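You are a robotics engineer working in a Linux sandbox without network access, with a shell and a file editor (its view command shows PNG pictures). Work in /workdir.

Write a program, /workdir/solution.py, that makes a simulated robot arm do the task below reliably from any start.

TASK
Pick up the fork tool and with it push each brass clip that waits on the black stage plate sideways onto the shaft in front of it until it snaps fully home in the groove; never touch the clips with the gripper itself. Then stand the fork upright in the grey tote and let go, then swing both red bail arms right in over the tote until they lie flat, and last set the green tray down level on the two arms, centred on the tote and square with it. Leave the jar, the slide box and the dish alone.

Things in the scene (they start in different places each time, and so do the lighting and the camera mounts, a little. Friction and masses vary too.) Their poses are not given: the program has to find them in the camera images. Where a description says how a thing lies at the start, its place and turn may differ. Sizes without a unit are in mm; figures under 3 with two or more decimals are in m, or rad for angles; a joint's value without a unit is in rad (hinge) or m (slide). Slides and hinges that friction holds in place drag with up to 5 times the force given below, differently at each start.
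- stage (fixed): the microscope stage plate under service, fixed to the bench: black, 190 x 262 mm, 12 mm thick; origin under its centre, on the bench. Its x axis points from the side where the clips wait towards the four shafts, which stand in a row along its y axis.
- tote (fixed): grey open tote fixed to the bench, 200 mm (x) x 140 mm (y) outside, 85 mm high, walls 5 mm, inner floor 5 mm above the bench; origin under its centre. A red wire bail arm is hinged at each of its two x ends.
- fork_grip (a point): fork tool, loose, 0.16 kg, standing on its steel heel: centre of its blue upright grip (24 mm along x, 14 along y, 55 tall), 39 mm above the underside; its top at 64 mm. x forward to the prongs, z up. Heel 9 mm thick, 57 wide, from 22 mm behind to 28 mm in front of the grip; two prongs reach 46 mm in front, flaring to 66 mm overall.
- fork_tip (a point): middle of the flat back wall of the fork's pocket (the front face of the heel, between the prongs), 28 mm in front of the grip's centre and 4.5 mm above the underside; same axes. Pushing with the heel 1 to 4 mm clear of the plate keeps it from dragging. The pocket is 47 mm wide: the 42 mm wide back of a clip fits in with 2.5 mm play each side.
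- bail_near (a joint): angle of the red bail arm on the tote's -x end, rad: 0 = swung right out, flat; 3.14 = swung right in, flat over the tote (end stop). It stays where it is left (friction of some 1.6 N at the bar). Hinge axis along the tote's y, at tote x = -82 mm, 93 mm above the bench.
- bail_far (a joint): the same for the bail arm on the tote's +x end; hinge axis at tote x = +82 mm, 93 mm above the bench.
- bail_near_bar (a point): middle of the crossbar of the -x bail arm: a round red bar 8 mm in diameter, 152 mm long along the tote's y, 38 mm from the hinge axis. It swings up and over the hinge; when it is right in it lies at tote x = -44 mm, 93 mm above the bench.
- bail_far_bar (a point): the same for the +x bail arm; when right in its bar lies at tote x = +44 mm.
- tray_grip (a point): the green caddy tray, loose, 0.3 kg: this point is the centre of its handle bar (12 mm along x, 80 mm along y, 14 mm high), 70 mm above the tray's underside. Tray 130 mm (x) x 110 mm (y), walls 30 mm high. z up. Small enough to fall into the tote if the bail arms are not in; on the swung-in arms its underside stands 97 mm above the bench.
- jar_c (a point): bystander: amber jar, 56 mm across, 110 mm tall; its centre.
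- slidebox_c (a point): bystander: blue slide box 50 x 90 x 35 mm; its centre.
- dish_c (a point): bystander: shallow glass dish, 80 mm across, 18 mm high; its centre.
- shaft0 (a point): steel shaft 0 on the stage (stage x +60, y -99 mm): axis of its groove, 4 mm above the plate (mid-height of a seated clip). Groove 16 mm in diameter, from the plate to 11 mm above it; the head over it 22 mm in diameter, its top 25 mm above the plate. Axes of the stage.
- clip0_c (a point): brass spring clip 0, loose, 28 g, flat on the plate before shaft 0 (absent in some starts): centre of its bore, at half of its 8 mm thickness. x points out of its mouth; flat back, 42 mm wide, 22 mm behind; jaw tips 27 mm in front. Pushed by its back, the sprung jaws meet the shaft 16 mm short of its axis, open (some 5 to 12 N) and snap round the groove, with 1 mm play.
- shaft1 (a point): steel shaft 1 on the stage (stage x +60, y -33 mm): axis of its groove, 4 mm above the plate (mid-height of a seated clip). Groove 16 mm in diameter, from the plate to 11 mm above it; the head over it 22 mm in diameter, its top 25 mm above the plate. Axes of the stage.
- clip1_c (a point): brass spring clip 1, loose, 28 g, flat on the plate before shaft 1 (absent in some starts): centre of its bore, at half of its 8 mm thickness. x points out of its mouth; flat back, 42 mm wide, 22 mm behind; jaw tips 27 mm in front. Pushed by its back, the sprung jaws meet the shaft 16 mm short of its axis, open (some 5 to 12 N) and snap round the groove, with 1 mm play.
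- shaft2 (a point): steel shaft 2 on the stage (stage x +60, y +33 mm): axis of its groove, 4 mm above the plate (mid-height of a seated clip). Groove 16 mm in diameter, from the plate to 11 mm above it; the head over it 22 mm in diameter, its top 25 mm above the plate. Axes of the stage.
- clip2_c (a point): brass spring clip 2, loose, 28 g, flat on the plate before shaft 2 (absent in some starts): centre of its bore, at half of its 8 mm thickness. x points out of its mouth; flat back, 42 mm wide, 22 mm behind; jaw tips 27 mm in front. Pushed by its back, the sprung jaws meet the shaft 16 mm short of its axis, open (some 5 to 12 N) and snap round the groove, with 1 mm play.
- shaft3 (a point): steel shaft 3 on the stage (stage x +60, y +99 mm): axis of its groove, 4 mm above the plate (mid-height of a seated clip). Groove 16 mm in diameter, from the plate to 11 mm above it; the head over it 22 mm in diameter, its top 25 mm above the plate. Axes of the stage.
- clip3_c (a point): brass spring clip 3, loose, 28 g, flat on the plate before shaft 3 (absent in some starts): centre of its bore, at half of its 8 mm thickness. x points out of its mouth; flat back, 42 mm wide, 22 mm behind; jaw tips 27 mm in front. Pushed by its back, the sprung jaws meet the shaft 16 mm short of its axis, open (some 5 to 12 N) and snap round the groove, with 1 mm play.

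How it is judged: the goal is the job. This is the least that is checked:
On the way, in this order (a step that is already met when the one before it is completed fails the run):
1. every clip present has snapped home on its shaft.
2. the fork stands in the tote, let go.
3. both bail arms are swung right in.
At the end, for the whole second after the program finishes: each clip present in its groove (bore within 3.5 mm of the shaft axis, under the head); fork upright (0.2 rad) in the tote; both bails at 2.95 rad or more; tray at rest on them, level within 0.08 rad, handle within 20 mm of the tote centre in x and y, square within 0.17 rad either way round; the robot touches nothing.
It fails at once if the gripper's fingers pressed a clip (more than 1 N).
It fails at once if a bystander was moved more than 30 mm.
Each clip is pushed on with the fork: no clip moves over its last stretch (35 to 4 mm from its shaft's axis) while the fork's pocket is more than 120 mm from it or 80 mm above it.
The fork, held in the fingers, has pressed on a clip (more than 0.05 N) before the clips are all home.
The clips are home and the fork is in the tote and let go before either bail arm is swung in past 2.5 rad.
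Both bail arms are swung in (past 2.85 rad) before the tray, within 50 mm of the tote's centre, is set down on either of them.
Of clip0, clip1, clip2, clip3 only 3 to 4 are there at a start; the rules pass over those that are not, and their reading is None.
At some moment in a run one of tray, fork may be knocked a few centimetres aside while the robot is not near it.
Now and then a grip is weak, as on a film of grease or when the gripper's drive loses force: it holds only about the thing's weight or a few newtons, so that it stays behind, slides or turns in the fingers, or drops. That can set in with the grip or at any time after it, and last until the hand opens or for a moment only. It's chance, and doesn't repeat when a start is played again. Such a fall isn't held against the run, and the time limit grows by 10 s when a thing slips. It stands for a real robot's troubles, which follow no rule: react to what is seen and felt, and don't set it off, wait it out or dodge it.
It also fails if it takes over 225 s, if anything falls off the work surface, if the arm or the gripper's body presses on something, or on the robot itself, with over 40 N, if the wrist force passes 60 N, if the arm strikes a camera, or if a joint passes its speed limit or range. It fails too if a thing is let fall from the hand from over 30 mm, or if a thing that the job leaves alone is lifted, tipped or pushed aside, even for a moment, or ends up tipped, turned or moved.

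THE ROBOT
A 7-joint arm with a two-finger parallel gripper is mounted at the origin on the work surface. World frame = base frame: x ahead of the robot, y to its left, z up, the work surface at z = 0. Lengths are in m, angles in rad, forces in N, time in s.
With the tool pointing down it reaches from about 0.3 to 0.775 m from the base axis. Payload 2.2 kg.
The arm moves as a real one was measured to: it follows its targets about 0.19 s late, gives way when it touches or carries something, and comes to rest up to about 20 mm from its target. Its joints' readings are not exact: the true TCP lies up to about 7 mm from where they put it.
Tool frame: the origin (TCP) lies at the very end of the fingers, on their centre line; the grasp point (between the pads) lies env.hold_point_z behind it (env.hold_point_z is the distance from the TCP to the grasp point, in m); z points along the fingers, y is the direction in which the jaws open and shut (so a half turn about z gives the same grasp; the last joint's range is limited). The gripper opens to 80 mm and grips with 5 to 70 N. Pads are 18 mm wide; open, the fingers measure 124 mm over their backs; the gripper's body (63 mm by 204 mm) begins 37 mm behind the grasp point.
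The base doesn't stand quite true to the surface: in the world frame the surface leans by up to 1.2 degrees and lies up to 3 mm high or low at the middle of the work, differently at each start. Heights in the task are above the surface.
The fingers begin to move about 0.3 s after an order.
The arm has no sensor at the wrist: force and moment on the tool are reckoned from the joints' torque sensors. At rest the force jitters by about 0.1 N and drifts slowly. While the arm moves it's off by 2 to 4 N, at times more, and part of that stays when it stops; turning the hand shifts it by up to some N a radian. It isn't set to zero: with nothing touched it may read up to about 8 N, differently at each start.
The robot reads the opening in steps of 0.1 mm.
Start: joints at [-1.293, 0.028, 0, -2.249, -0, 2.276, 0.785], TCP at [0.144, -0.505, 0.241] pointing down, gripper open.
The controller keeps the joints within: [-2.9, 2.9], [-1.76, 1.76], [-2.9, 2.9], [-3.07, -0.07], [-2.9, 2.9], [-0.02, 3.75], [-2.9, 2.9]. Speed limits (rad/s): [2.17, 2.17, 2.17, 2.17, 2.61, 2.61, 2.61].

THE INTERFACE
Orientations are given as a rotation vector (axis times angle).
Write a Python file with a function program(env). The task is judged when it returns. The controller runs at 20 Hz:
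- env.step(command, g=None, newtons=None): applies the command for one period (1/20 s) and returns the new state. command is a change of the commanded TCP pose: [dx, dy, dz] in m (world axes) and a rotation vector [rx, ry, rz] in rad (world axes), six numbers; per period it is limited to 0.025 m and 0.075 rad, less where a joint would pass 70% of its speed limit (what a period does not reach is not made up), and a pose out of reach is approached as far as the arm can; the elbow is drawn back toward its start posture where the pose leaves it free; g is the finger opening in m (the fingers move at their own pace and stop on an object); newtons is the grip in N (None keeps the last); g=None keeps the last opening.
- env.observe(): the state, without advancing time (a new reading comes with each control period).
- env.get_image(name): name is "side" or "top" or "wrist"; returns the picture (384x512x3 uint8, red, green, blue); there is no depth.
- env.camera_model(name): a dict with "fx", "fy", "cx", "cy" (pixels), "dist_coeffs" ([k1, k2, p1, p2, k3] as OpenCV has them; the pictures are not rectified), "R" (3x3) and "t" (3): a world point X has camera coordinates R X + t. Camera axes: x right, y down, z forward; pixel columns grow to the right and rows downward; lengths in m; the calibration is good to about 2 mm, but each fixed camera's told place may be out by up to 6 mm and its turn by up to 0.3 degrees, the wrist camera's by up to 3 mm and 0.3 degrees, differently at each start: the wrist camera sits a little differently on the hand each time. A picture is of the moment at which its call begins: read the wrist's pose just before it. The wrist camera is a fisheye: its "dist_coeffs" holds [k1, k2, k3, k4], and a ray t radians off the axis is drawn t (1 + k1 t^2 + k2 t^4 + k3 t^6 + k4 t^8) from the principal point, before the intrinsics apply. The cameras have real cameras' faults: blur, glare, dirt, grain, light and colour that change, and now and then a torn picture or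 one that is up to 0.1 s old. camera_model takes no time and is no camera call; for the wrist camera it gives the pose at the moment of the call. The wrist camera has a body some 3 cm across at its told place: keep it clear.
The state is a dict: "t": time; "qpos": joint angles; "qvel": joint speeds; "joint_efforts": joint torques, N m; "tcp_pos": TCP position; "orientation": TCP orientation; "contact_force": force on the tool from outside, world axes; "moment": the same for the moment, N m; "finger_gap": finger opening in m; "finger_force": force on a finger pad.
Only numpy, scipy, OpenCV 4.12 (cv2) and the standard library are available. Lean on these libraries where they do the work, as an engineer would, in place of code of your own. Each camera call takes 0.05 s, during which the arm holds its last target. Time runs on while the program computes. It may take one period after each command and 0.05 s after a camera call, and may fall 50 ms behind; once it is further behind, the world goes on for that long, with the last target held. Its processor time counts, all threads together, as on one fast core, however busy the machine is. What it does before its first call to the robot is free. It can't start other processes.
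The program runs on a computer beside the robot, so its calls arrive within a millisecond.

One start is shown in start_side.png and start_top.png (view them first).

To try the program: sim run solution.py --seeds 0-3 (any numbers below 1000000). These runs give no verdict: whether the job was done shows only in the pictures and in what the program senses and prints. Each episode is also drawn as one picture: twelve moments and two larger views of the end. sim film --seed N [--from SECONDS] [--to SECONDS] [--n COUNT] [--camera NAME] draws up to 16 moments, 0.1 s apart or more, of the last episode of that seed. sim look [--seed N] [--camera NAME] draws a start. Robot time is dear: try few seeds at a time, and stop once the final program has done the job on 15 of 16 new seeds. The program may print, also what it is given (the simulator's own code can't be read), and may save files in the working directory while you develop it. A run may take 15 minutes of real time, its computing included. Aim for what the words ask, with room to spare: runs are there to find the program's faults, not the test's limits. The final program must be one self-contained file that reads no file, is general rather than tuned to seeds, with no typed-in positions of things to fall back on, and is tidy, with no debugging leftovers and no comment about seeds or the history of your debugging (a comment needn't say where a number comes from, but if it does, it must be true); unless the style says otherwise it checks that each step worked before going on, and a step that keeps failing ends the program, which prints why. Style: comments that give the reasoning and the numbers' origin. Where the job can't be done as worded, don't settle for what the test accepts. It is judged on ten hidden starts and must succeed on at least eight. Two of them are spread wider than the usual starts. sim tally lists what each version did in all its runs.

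View /workdir/start_side.png

View /workdir/start_top.png

```bash
cd /workdir; ls -la; sim --help; sim run --help; sim look --help; sim film --help; nproc; python3 -c "import cv2,scipy,numpy;print(cv2.__version__,scipy.__version__,numpy.__version__)"; pip list 2>/dev/null
```

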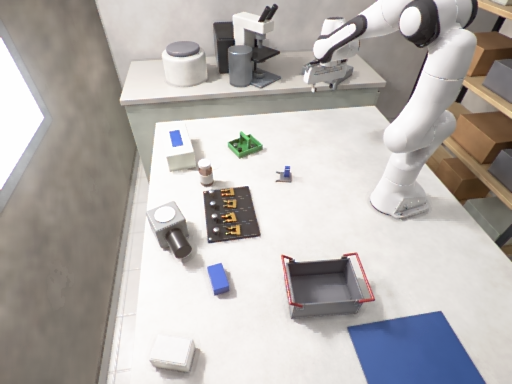

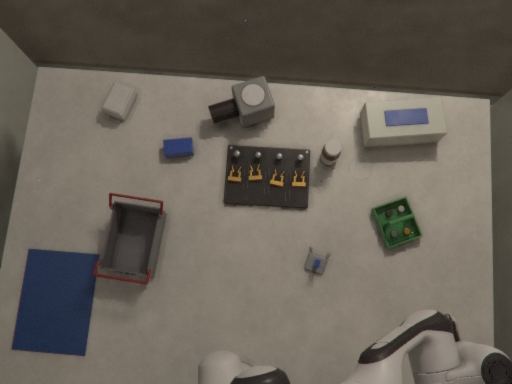

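```text
total 436
drwxr-xr-x  3 agent agent   4096 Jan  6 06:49 .
drwxr-xr-x 23 root  root    4096 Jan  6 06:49 ..
drwxr-xr-x  2 agent agent   4096 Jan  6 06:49 pics
-rw-r--r--  1 agent agent 210931 Jan  1  1970 start_side.png
-rw-r--r--  1 agent agent 219269 Jan  1  1970 start_top.png
usage: sim [-h] {run,look,film,tally} ...

positional arguments:
  {run,look,film,tally}

options:
  -h, --help            show this help message and exit
usage: sim run [-h] [--seeds SEEDS] [--film] program

positional arguments:
  program

options:
  -h, --help     show this help message and exit
  --seeds SEEDS
  --film
usage: sim look [-h] [--seed SEED] [--camera CAMERA]

options:
  -h, --help       show this help message and exit
  --seed SEED
  --camera CAMERA
usage: sim film [-h] [--seed SEED] [--from START] [--to STOP] [--n N]
                [--camera CAMERA]

options:
  -h, --help       show this help message and exit
  --seed SEED
  --from START
  --to STOP
  --n N
  --camera CAMERA
4
4.12.0 1.16.1 2.3.5
```

```bash
cd /workdir; ls pics; for s in 0 1 2 3 4 5; do sim look --seed $s --camera top; done; sim look --seed 0 --camera wrist; sim look --seed 0; ls -la pics; sim tally
```

```text
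picture: /workdir/pics/look_1.png
picture: /workdir/pics/look_2.png
picture: /workdir/pics/look_3.png
picture: /workdir/pics/look_4.png
picture: /workdir/pics/look_5.png
picture: /workdir/pics/look_6.png
picture: /workdir/pics/look_7.png
picture: /workdir/pics/look_8.png
total 1888
drwxr-xr-x 2 agent agent   4096 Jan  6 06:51 .
drwxr-xr-x 3 agent agent   4096 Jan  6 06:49 ..
-rw-r--r-- 1 agent agent 212848 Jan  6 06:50 look_1.png
-rw-r--r-- 1 agent agent 217646 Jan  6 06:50 look_2.png
-rw-r--r-- 1 agent agent 257764 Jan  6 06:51 look_3.png
-rw-r--r-- 1 agent agent 220798 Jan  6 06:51 look_4.png
-rw-r--r-- 1 agent agent 216435 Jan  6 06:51 look_5.png
-rw-r--r-- 1 agent agent 217583 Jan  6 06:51 look_6.png
-rw-r--r-- 1 agent agent 358490 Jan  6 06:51 look_7.png
-rw-r--r-- 1 agent agent 211077 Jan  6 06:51 look_8.png
no runs yet
```

```bash
cd /workdir; python3 -c "
import cv2,numpy as np
im=[cv2.imread(f'pics/look_{i}.png') for i in range(1,9)]
print([i.shape for i in im])
cv2.imwrite('m.png',np.vstack([np.hstack(im[0:3]),np.hstack(im[3:6])]))
cv2.imwrite('m2.png',cv2.resize(im[6],None,fx=2,fy=2,interpolation=cv2.INTER_CUBIC))
"
```

View /workdir/m.png

View /workdir/m2.png

```text
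[(384, 512, 3), (384, 512, 3), (384, 512, 3), (384, 512, 3), (384, 512, 3), (384, 512, 3), (384, 512, 3), (384, 512, 3)]
```

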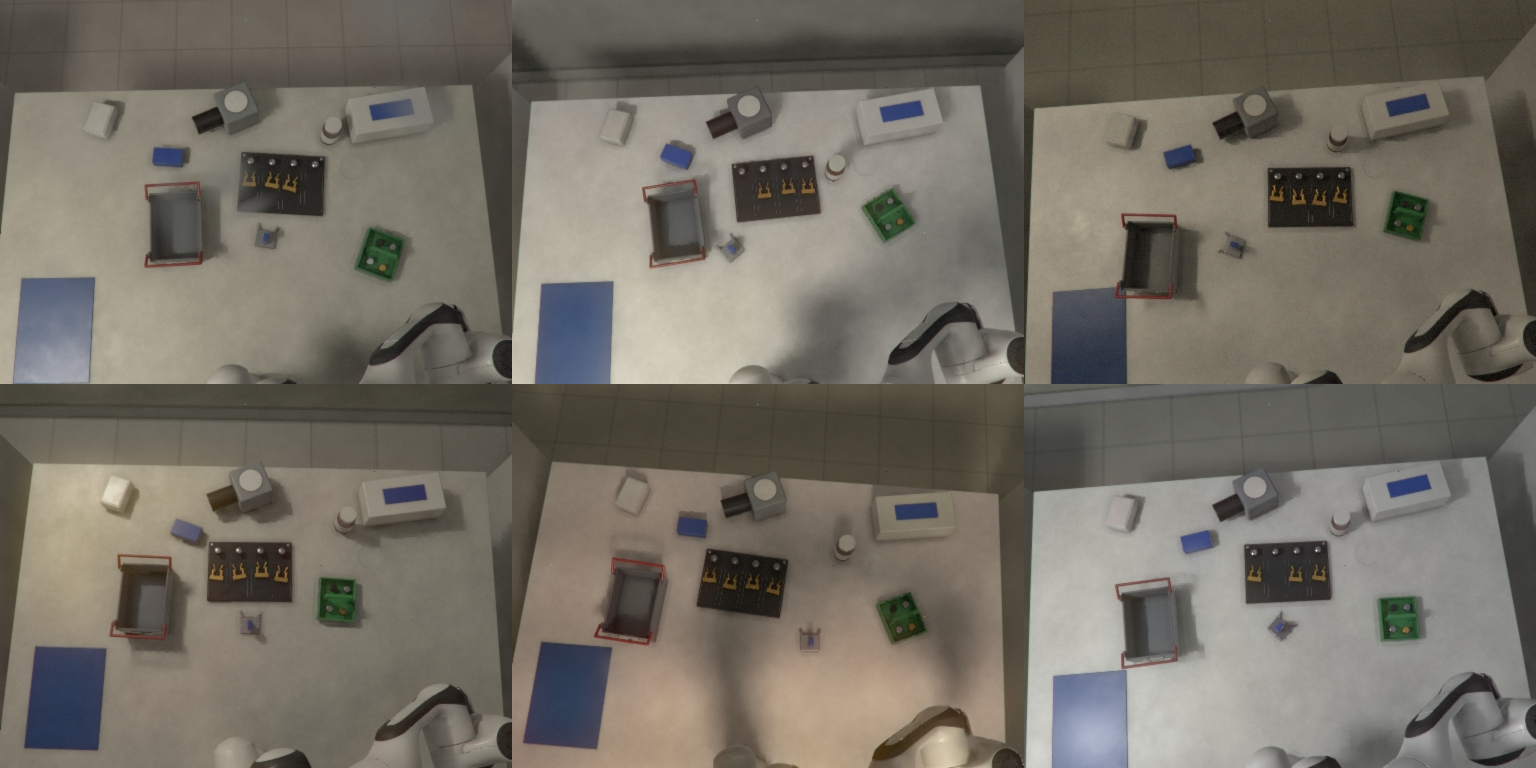

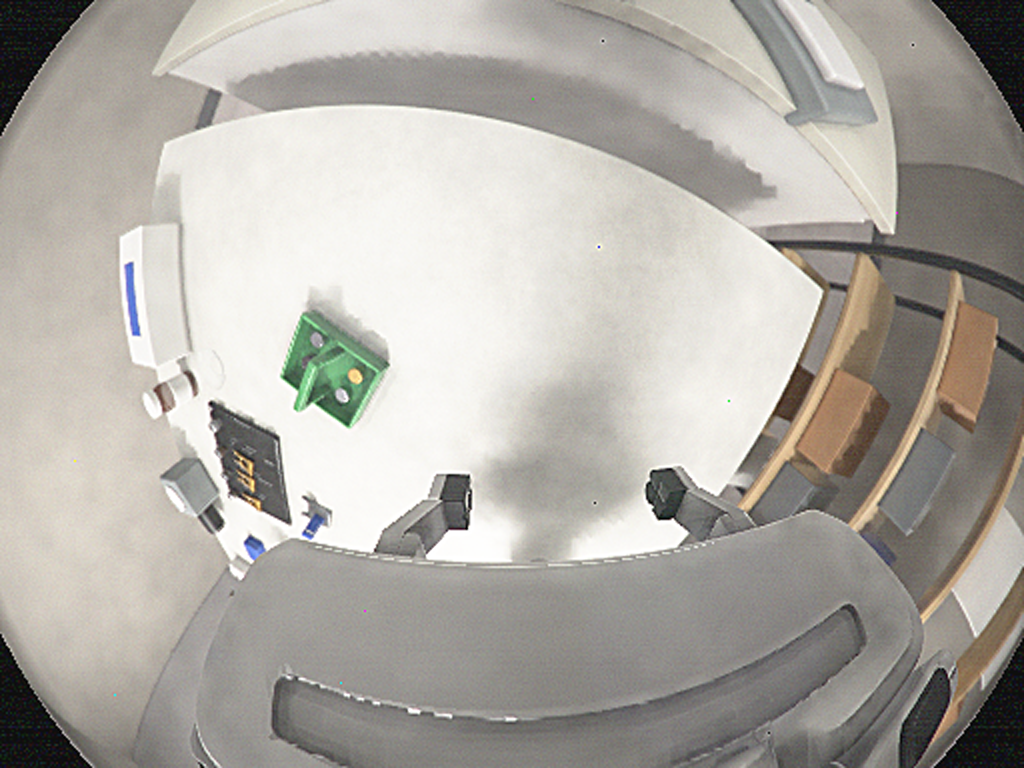

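```bash
cd /workdir; mkdir -p d; cat > probe0.py <<'E'
import numpy as np, cv2, pickle, time
from scipy.spatial.transform import Rotation as Rot
def program(env):
    np.set_printoptions(precision=4,suppress=True)
    s=env.observe(); print(s); print(env.hold_point_z)
    for n in ('side','top','wrist'):
        m=env.camera_model(n); print(n,m, 'pos',-np.array(m['R']).T@np.array(m['t']))
    m=env.camera_model('wrist'); R=Rot.from_rotvec(s['orientation']).as_matrix()
    print('Rtool',R)
    print('cam in tool',R.T@(-np.array(m['R']).T@np.array(m['t'])-s['tcp_pos']), R.T@np.array(m['R']).T)
    D={n:(env.get_image(n),env.camera_model(n)) for n in ('side','top','wrist')}
    pickle.dump(D,open('d/p0.pkl','wb'))
E
time sim run probe0.py --seeds 0; ls d pics
```

```text
seed 0: ran (1.45 s)
  peaks (forces smoothed over 0.04 s; joint_speed as a share of its limit): {'wrist_N': 0.07, 'joint_speed': 0.0}
  printed:
    {'t': 0.0, 'qpos': array([-1.2931,  0.0327,  0.0002, -2.2483, -0.    ,  2.2764,  0.7855]), 'qvel': array([-0.0007, -0.0011, -0.0005,  0.0002,  0.0005,  0.001 , -0.0001]), 'joint_efforts': array([ -0.9543, -30.7246,  -0.9128,  22.5675,   0.3421,   2.8028,
            -0.0533]), 'tcp_pos': array([ 0.1439, -0.5046,  0.2387]), 'orientation': array([-2.5054,  1.8908,  0.0058]), 'contact_force': array([ 1.3065,  1.0767, -1.712 ]), 'moment': array([ 0.179 , -0.1369,  0.05  ]), 'finger_force': 0.0, 'finger_gap': 0.08052000000000001}
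    0.0088
    side {'fx': 310.856, 'fy': 310.81600000000003, 'cx': 251.748, 'cy': 195.22, 'dist_coeffs': array([-0.0498,  0.0519, -0.0003,  0.0008, -0.0152]), 'R': array([[-0.9861,  0.1649,  0.0186],
           [ 0.1009,  0.6849, -0.7216],
           [-0.1317, -0.7097, -0.692 ]]), 't': array([0.5459, 0.048 , 1.243 ])} pos [0.6973 0.7594 0.8847]
    top {'fx': 487.04, 'fy': 487.04, 'cx': 261.47333333333336, 'cy': 204.72666666666666, 'dist_coeffs': array([-0.0193,  0.    ,  0.    ,  0.    ,  0.    ]), 'R': array([[-0.0215, -0.9997, -0.0133],
           [-0.9759,  0.0239, -0.2167],
           [ 0.2169,  0.0084, -0.9762]]), 't': array([-0.0391,  0.5547,  1.3801])} pos [ 0.2411 -0.0638  1.4669]
    wrist {'fx': 138.37333333333333, 'fy': 138.37333333333333, 'cx': 255.5, 'cy': 191.5, 'dist_coeffs': array([ 0.1158, -0.0274,  0.    ,  0.    ]), 'R': array([[-0.9619, -0.2735,  0.0002],
           [-0.2522,  0.887 ,  0.3868],
           [-0.1059,  0.372 , -0.9222]]), 't': array([0.0229, 0.4336, 0.5424])} pos [ 0.1888 -0.5801  0.3325]
    Rtool [[ 0.2742 -0.9617 -0.0013]
     [-0.9617 -0.2742  0.0045]
     [-0.0046 -0.     -1.    ]]
    cam in tool [ 0.0845 -0.0225 -0.0942] [[-0.0007 -0.924  -0.3825]
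     [ 1.     -0.0007 -0.0001]
     [-0.0002 -0.3825  0.924 ]]
1 run
d:
p0.pkl

pics:
look_1.png
look_2.png
look_3.png
look_4.png
look_5.png
look_6.png
look_7.png
look_8.png

real	0m12.046s
user	0m0.038s
sys	0m0.016s
```

```bash
cd /workdir; cat > t0.py <<'E'
import pickle,numpy as np,cv2
D=pickle.load(open('d/p0.pkl','rb'))
im,m=D['top']
def bp(uv,z):
    K=np.array([[m['fx'],0,m['cx']],[0,m['fy'],m['cy']],[0,0,1]])
    x=cv2.undistortPoints(np.array([[uv]],float),K,m['dist_coeffs'])[0,0]
    d=m['R'].T@np.r_[x,1];c=-m['R'].T@m['t']
    return c+d*(z-c[2])/d[2]
for n,uv,z in [('fork',(266,237),.04),('stage',(281,183),.012),('tote',(174,224),.09),('tray',(381,253),.04),('jar',(331,130),.1)]: print(n,bp(uv,z))
cv2.imwrite('m.png',cv2.resize(im[100:300,120:440,::-1],None,fx=4,fy=4,interpolation=cv2.INTER_CUBIC))
E
python3 t0.py
```

View /workdir/m.png

```text
fork [ 0.46012452 -0.0628826   0.04      ]
stage [ 0.63169004 -0.11314651  0.012     ]
tote [0.49641316 0.20104368 0.09      ]
tray [ 0.40474372 -0.39873416  0.04      ]
jar [ 0.76733679 -0.26366533  0.1       ]
```

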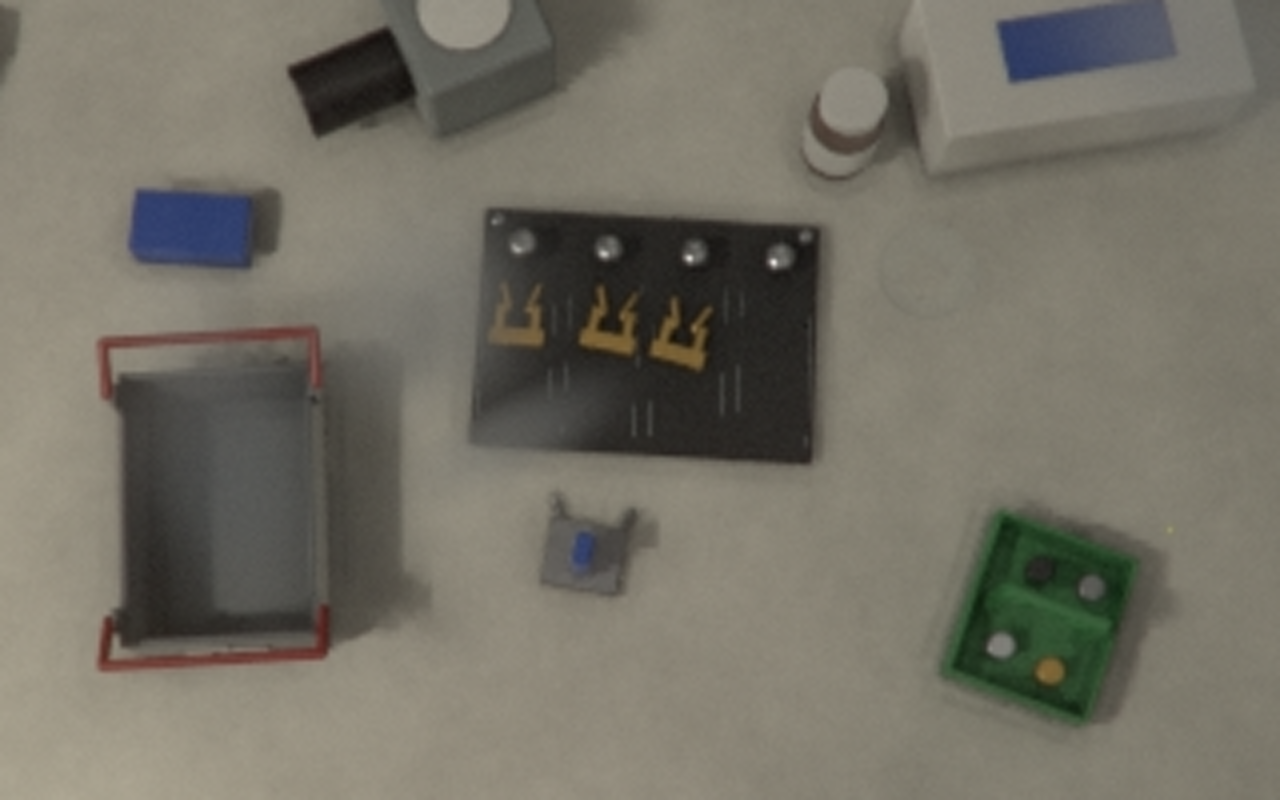

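```bash
cd /workdir; cat > probe1.py <<'E'
import numpy as np, cv2, pickle
from scipy.spatial.transform import Rotation as Rot
def down(yaw): return Rot.from_euler('z',yaw)*Rot.from_euler('x',np.pi)
def program(env):
    np.set_printoptions(precision=4,suppress=True)
    s=env.observe(); cp=s['tcp_pos'].copy(); cR=Rot.from_rotvec(s['orientation'])
    log=[];shots={}
    def step(dp=np.zeros(3),dr=np.zeros(3),g=None,n=None):
        nonlocal s,cp,cR
        s=env.step(np.r_[dp,dr],g,n); cp=cp+dp; cR=Rot.from_rotvec(dr)*cR
        log.append(dict(s,cp=cp.copy(),cR=cR.as_rotvec()))
    def go(p,yaw,v=.25,hold=14):
        p=np.array(p,float); d=p-cp; r=(down(yaw)*cR.inv()).as_rotvec()
        n=int(max(np.linalg.norm(d)/v,np.linalg.norm(r)/.7,.3)*20*1.5)
        w=np.diff(.5-.5*np.cos(np.linspace(0,np.pi,n+1)))
        for k in w: step(d*k,r*k)
        for _ in range(hold): step()
        print('err',(s['tcp_pos']-p)*1e3,(Rot.from_rotvec(s['orientation'])*down(yaw).inv()).as_rotvec(),'F',s['contact_force'],'t',s['t'])
    def shot(name,n=3):
        L=[]
        for i in range(n):
            st=env.observe();m=env.camera_model('wrist');L.append((env.get_image('wrist'),m,st))
        shots[name]=L
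    go([.36,-.40,.16],-.25);shot('tray')
    go([.38,-.40,.11],-.25);shot('tray2')
    go([.42,-.063,.15],-.1);shot('fork')
    go([.44,-.063,.085],-.1);shot('fork2')
    go([.56,-.11,.14],0);shot('stage')
    go([.56,-.09,.06],0);shot('stage2')
    # small steps, open loop
    for ax in range(3):
        for sg in (1,-1):
            for i in range(30):
                d=np.zeros(3);d[ax]=sg*.0005;step(d)
            for i in range(10):step()
    go([.45,0,.22],0)
    go([.44,.2,.22],0);shot('tote')
    go([.36,.2,.14],0);shot('tote2')
    go([.58,.2,.14],0);shot('tote3')
    for i in range(30):step(g=0.014)
    shot('fing14')
    for i in range(20):step(g=0.0)
    shot('fing0')
    pickle.dump((log,shots),open('d/p1.pkl','wb'))
E
time sim run probe1.py --seeds 0
cat > t1.py <<'E'
import pickle,numpy as np,cv2
log,shots=pickle.load(open('d/p1.pkl','rb'))
for k,L in shots.items():
    cv2.imwrite(f'd/{k}.png',cv2.resize(L[0][0][:300,86:426,::-1],None,fx=3,fy=3,interpolation=cv2.INTER_CUBIC))
for n,ks in enumerate([('tray','tray2'),('fork','fork2'),('stage','stage2'),('tote','tote2'),('tote3','fing0')]):
    cv2.imwrite(f'm{n}.png',np.hstack([cv2.imread(f'd/{k}.png') for k in ks]))
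E
python3 t1.py; python3 -c "import matplotlib"
```

```text
seed 0: ran (35.54 s, 0.29 s of it while the program computed)
  peaks (forces smoothed over 0.04 s; joint_speed as a share of its limit): {'wrist_N': 1.77, 'joint_speed': 0.39}
  printed:
    err [-3.8154  4.9192 -0.0121] [ 0.0112  0.0031 -0.0131] F [-6.6682 -1.0684 -2.8071] t 2.9
    err [-2.9158  2.8227 -2.1894] [ 0.0141 -0.0034  0.0105] F [-7.3521  0.2404 -2.1855] t 4.2
    err [ 4.6007 -3.5044 -4.2193] [0.0014 0.0011 0.0211] F [-8.0664 -1.3842 -2.3292] t 7.1
    err [-3.7964 -0.9898 -2.389 ] [0.0087 0.0076 0.0136] F [-8.2282 -2.3102 -1.4303] t 8.4
    err [-2.1005 -0.7136 -2.3507] [-0.0059 -0.0181 -0.009 ] F [-8.145  -4.1146 -1.4214] t 10.05
    err [-2.8977 -1.7482 -4.2704] [0.0044 0.0043 0.0182] F [-9.4679 -2.7711 -3.8365] t 11.35
    err [ 5.2613 -4.6324 -2.2699] [-0.0097 -0.011   0.0231] F [-6.8936 -3.0346 -2.8706] t 25.45
    err [-0.524  -3.8478 -2.8788] [ 0.0045 -0.0182  0.0179] F [-7.1383 -3.5066 -2.9812] t 27.35
    err [ 0.4794 -3.5446 -2.3097] [-0.0092  0.0141  0.0176] F [-6.1383 -2.0278 -1.8373] t 28.85
    err [-2.1552  0.2607 -2.7443] [ 0.0095 -0.0169 -0.0135] F [-7.6372 -3.2263 -1.1779] t 31.0
seed 0 drawn, picture: /workdir/pics/film_2_0.png
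1 run

real	1m14.483s
user	0m0.039s
sys	0m0.047s
Traceback (most recent call last):
  File "<string>", line 1, in <module>
    import matplotlib
ModuleNotFoundError: No module named 'matplotlib'
```

View /workdir/m0.png

View /workdir/m1.png

View /workdir/m2.png

View /workdir/m3.png

View /workdir/m4.png

View /workdir/pics/film_2_0.png

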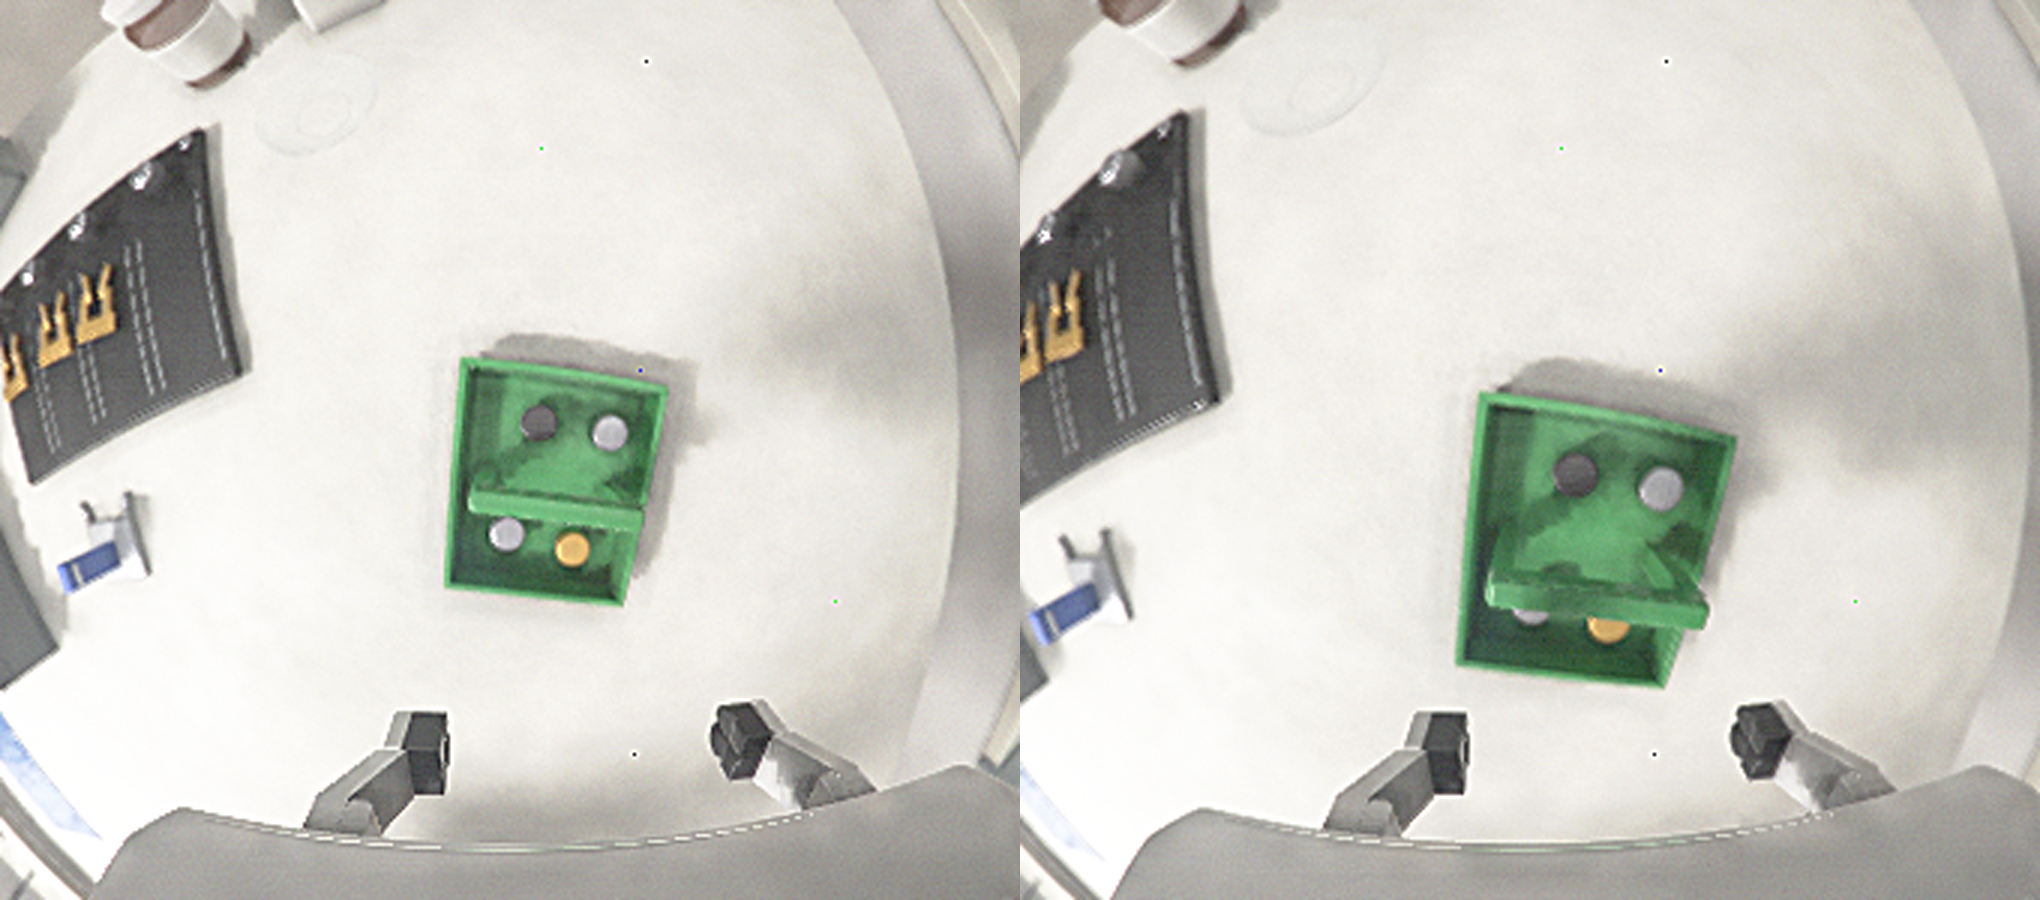

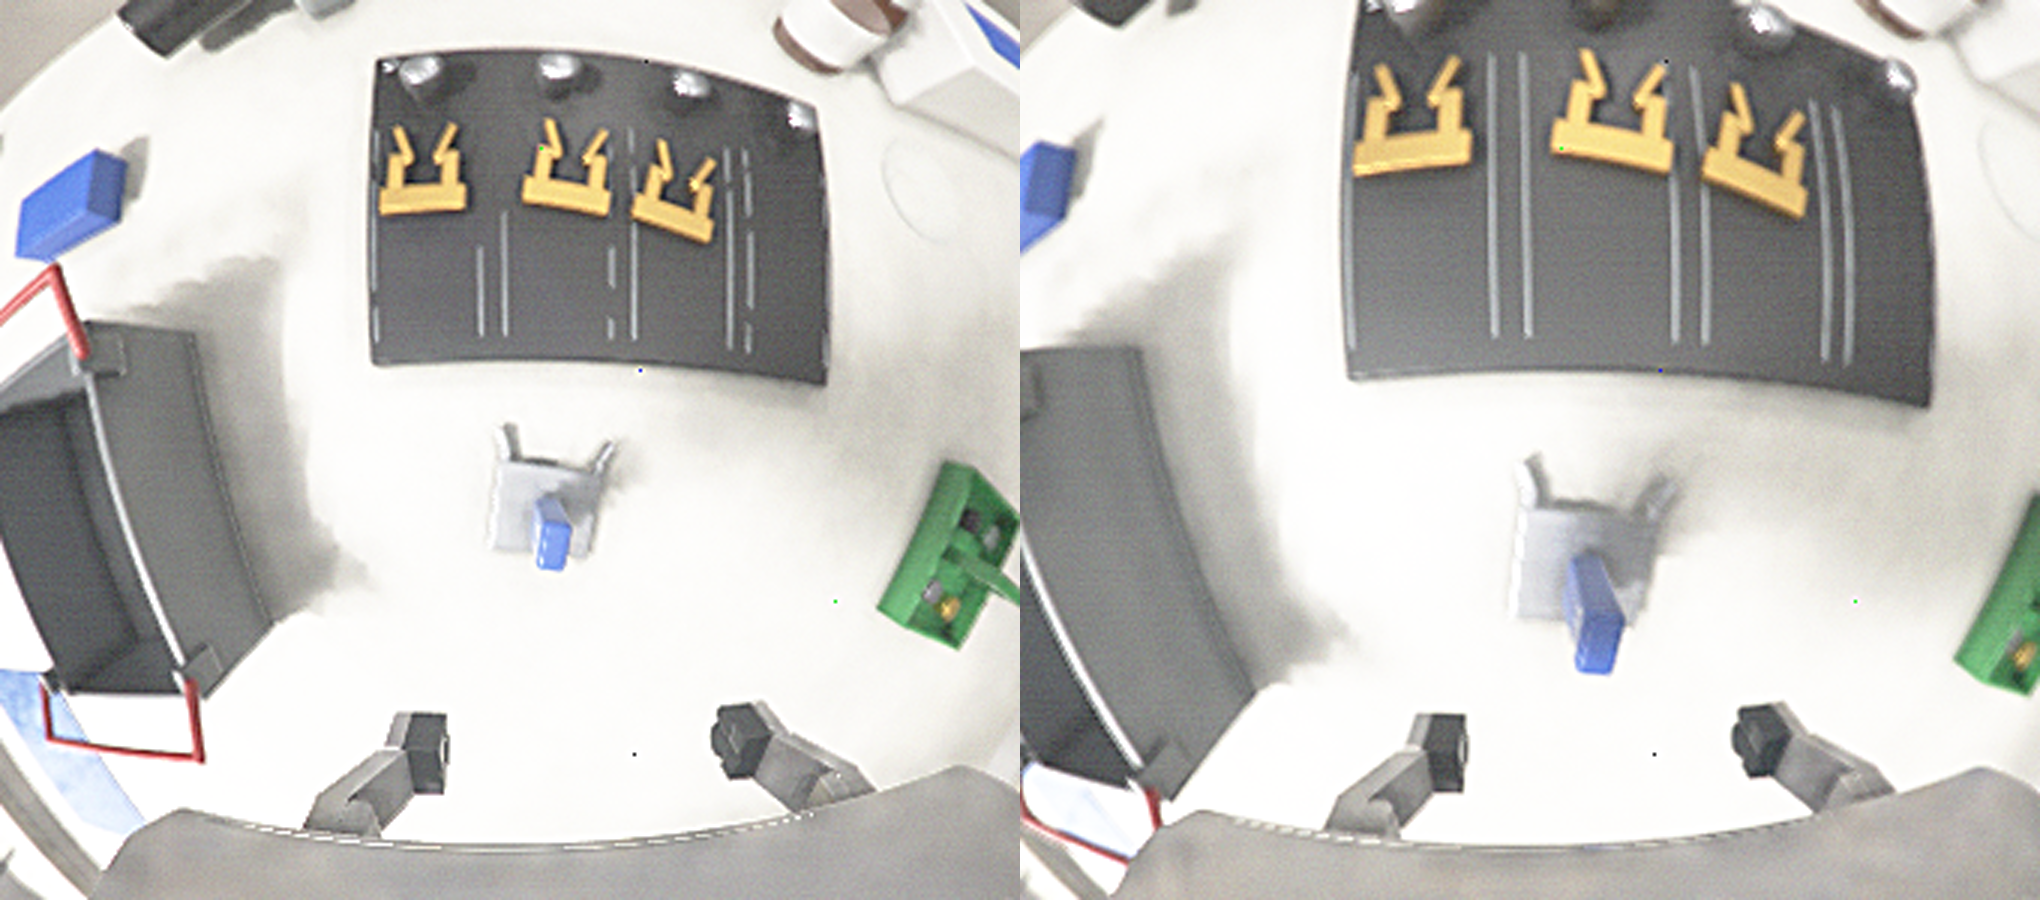

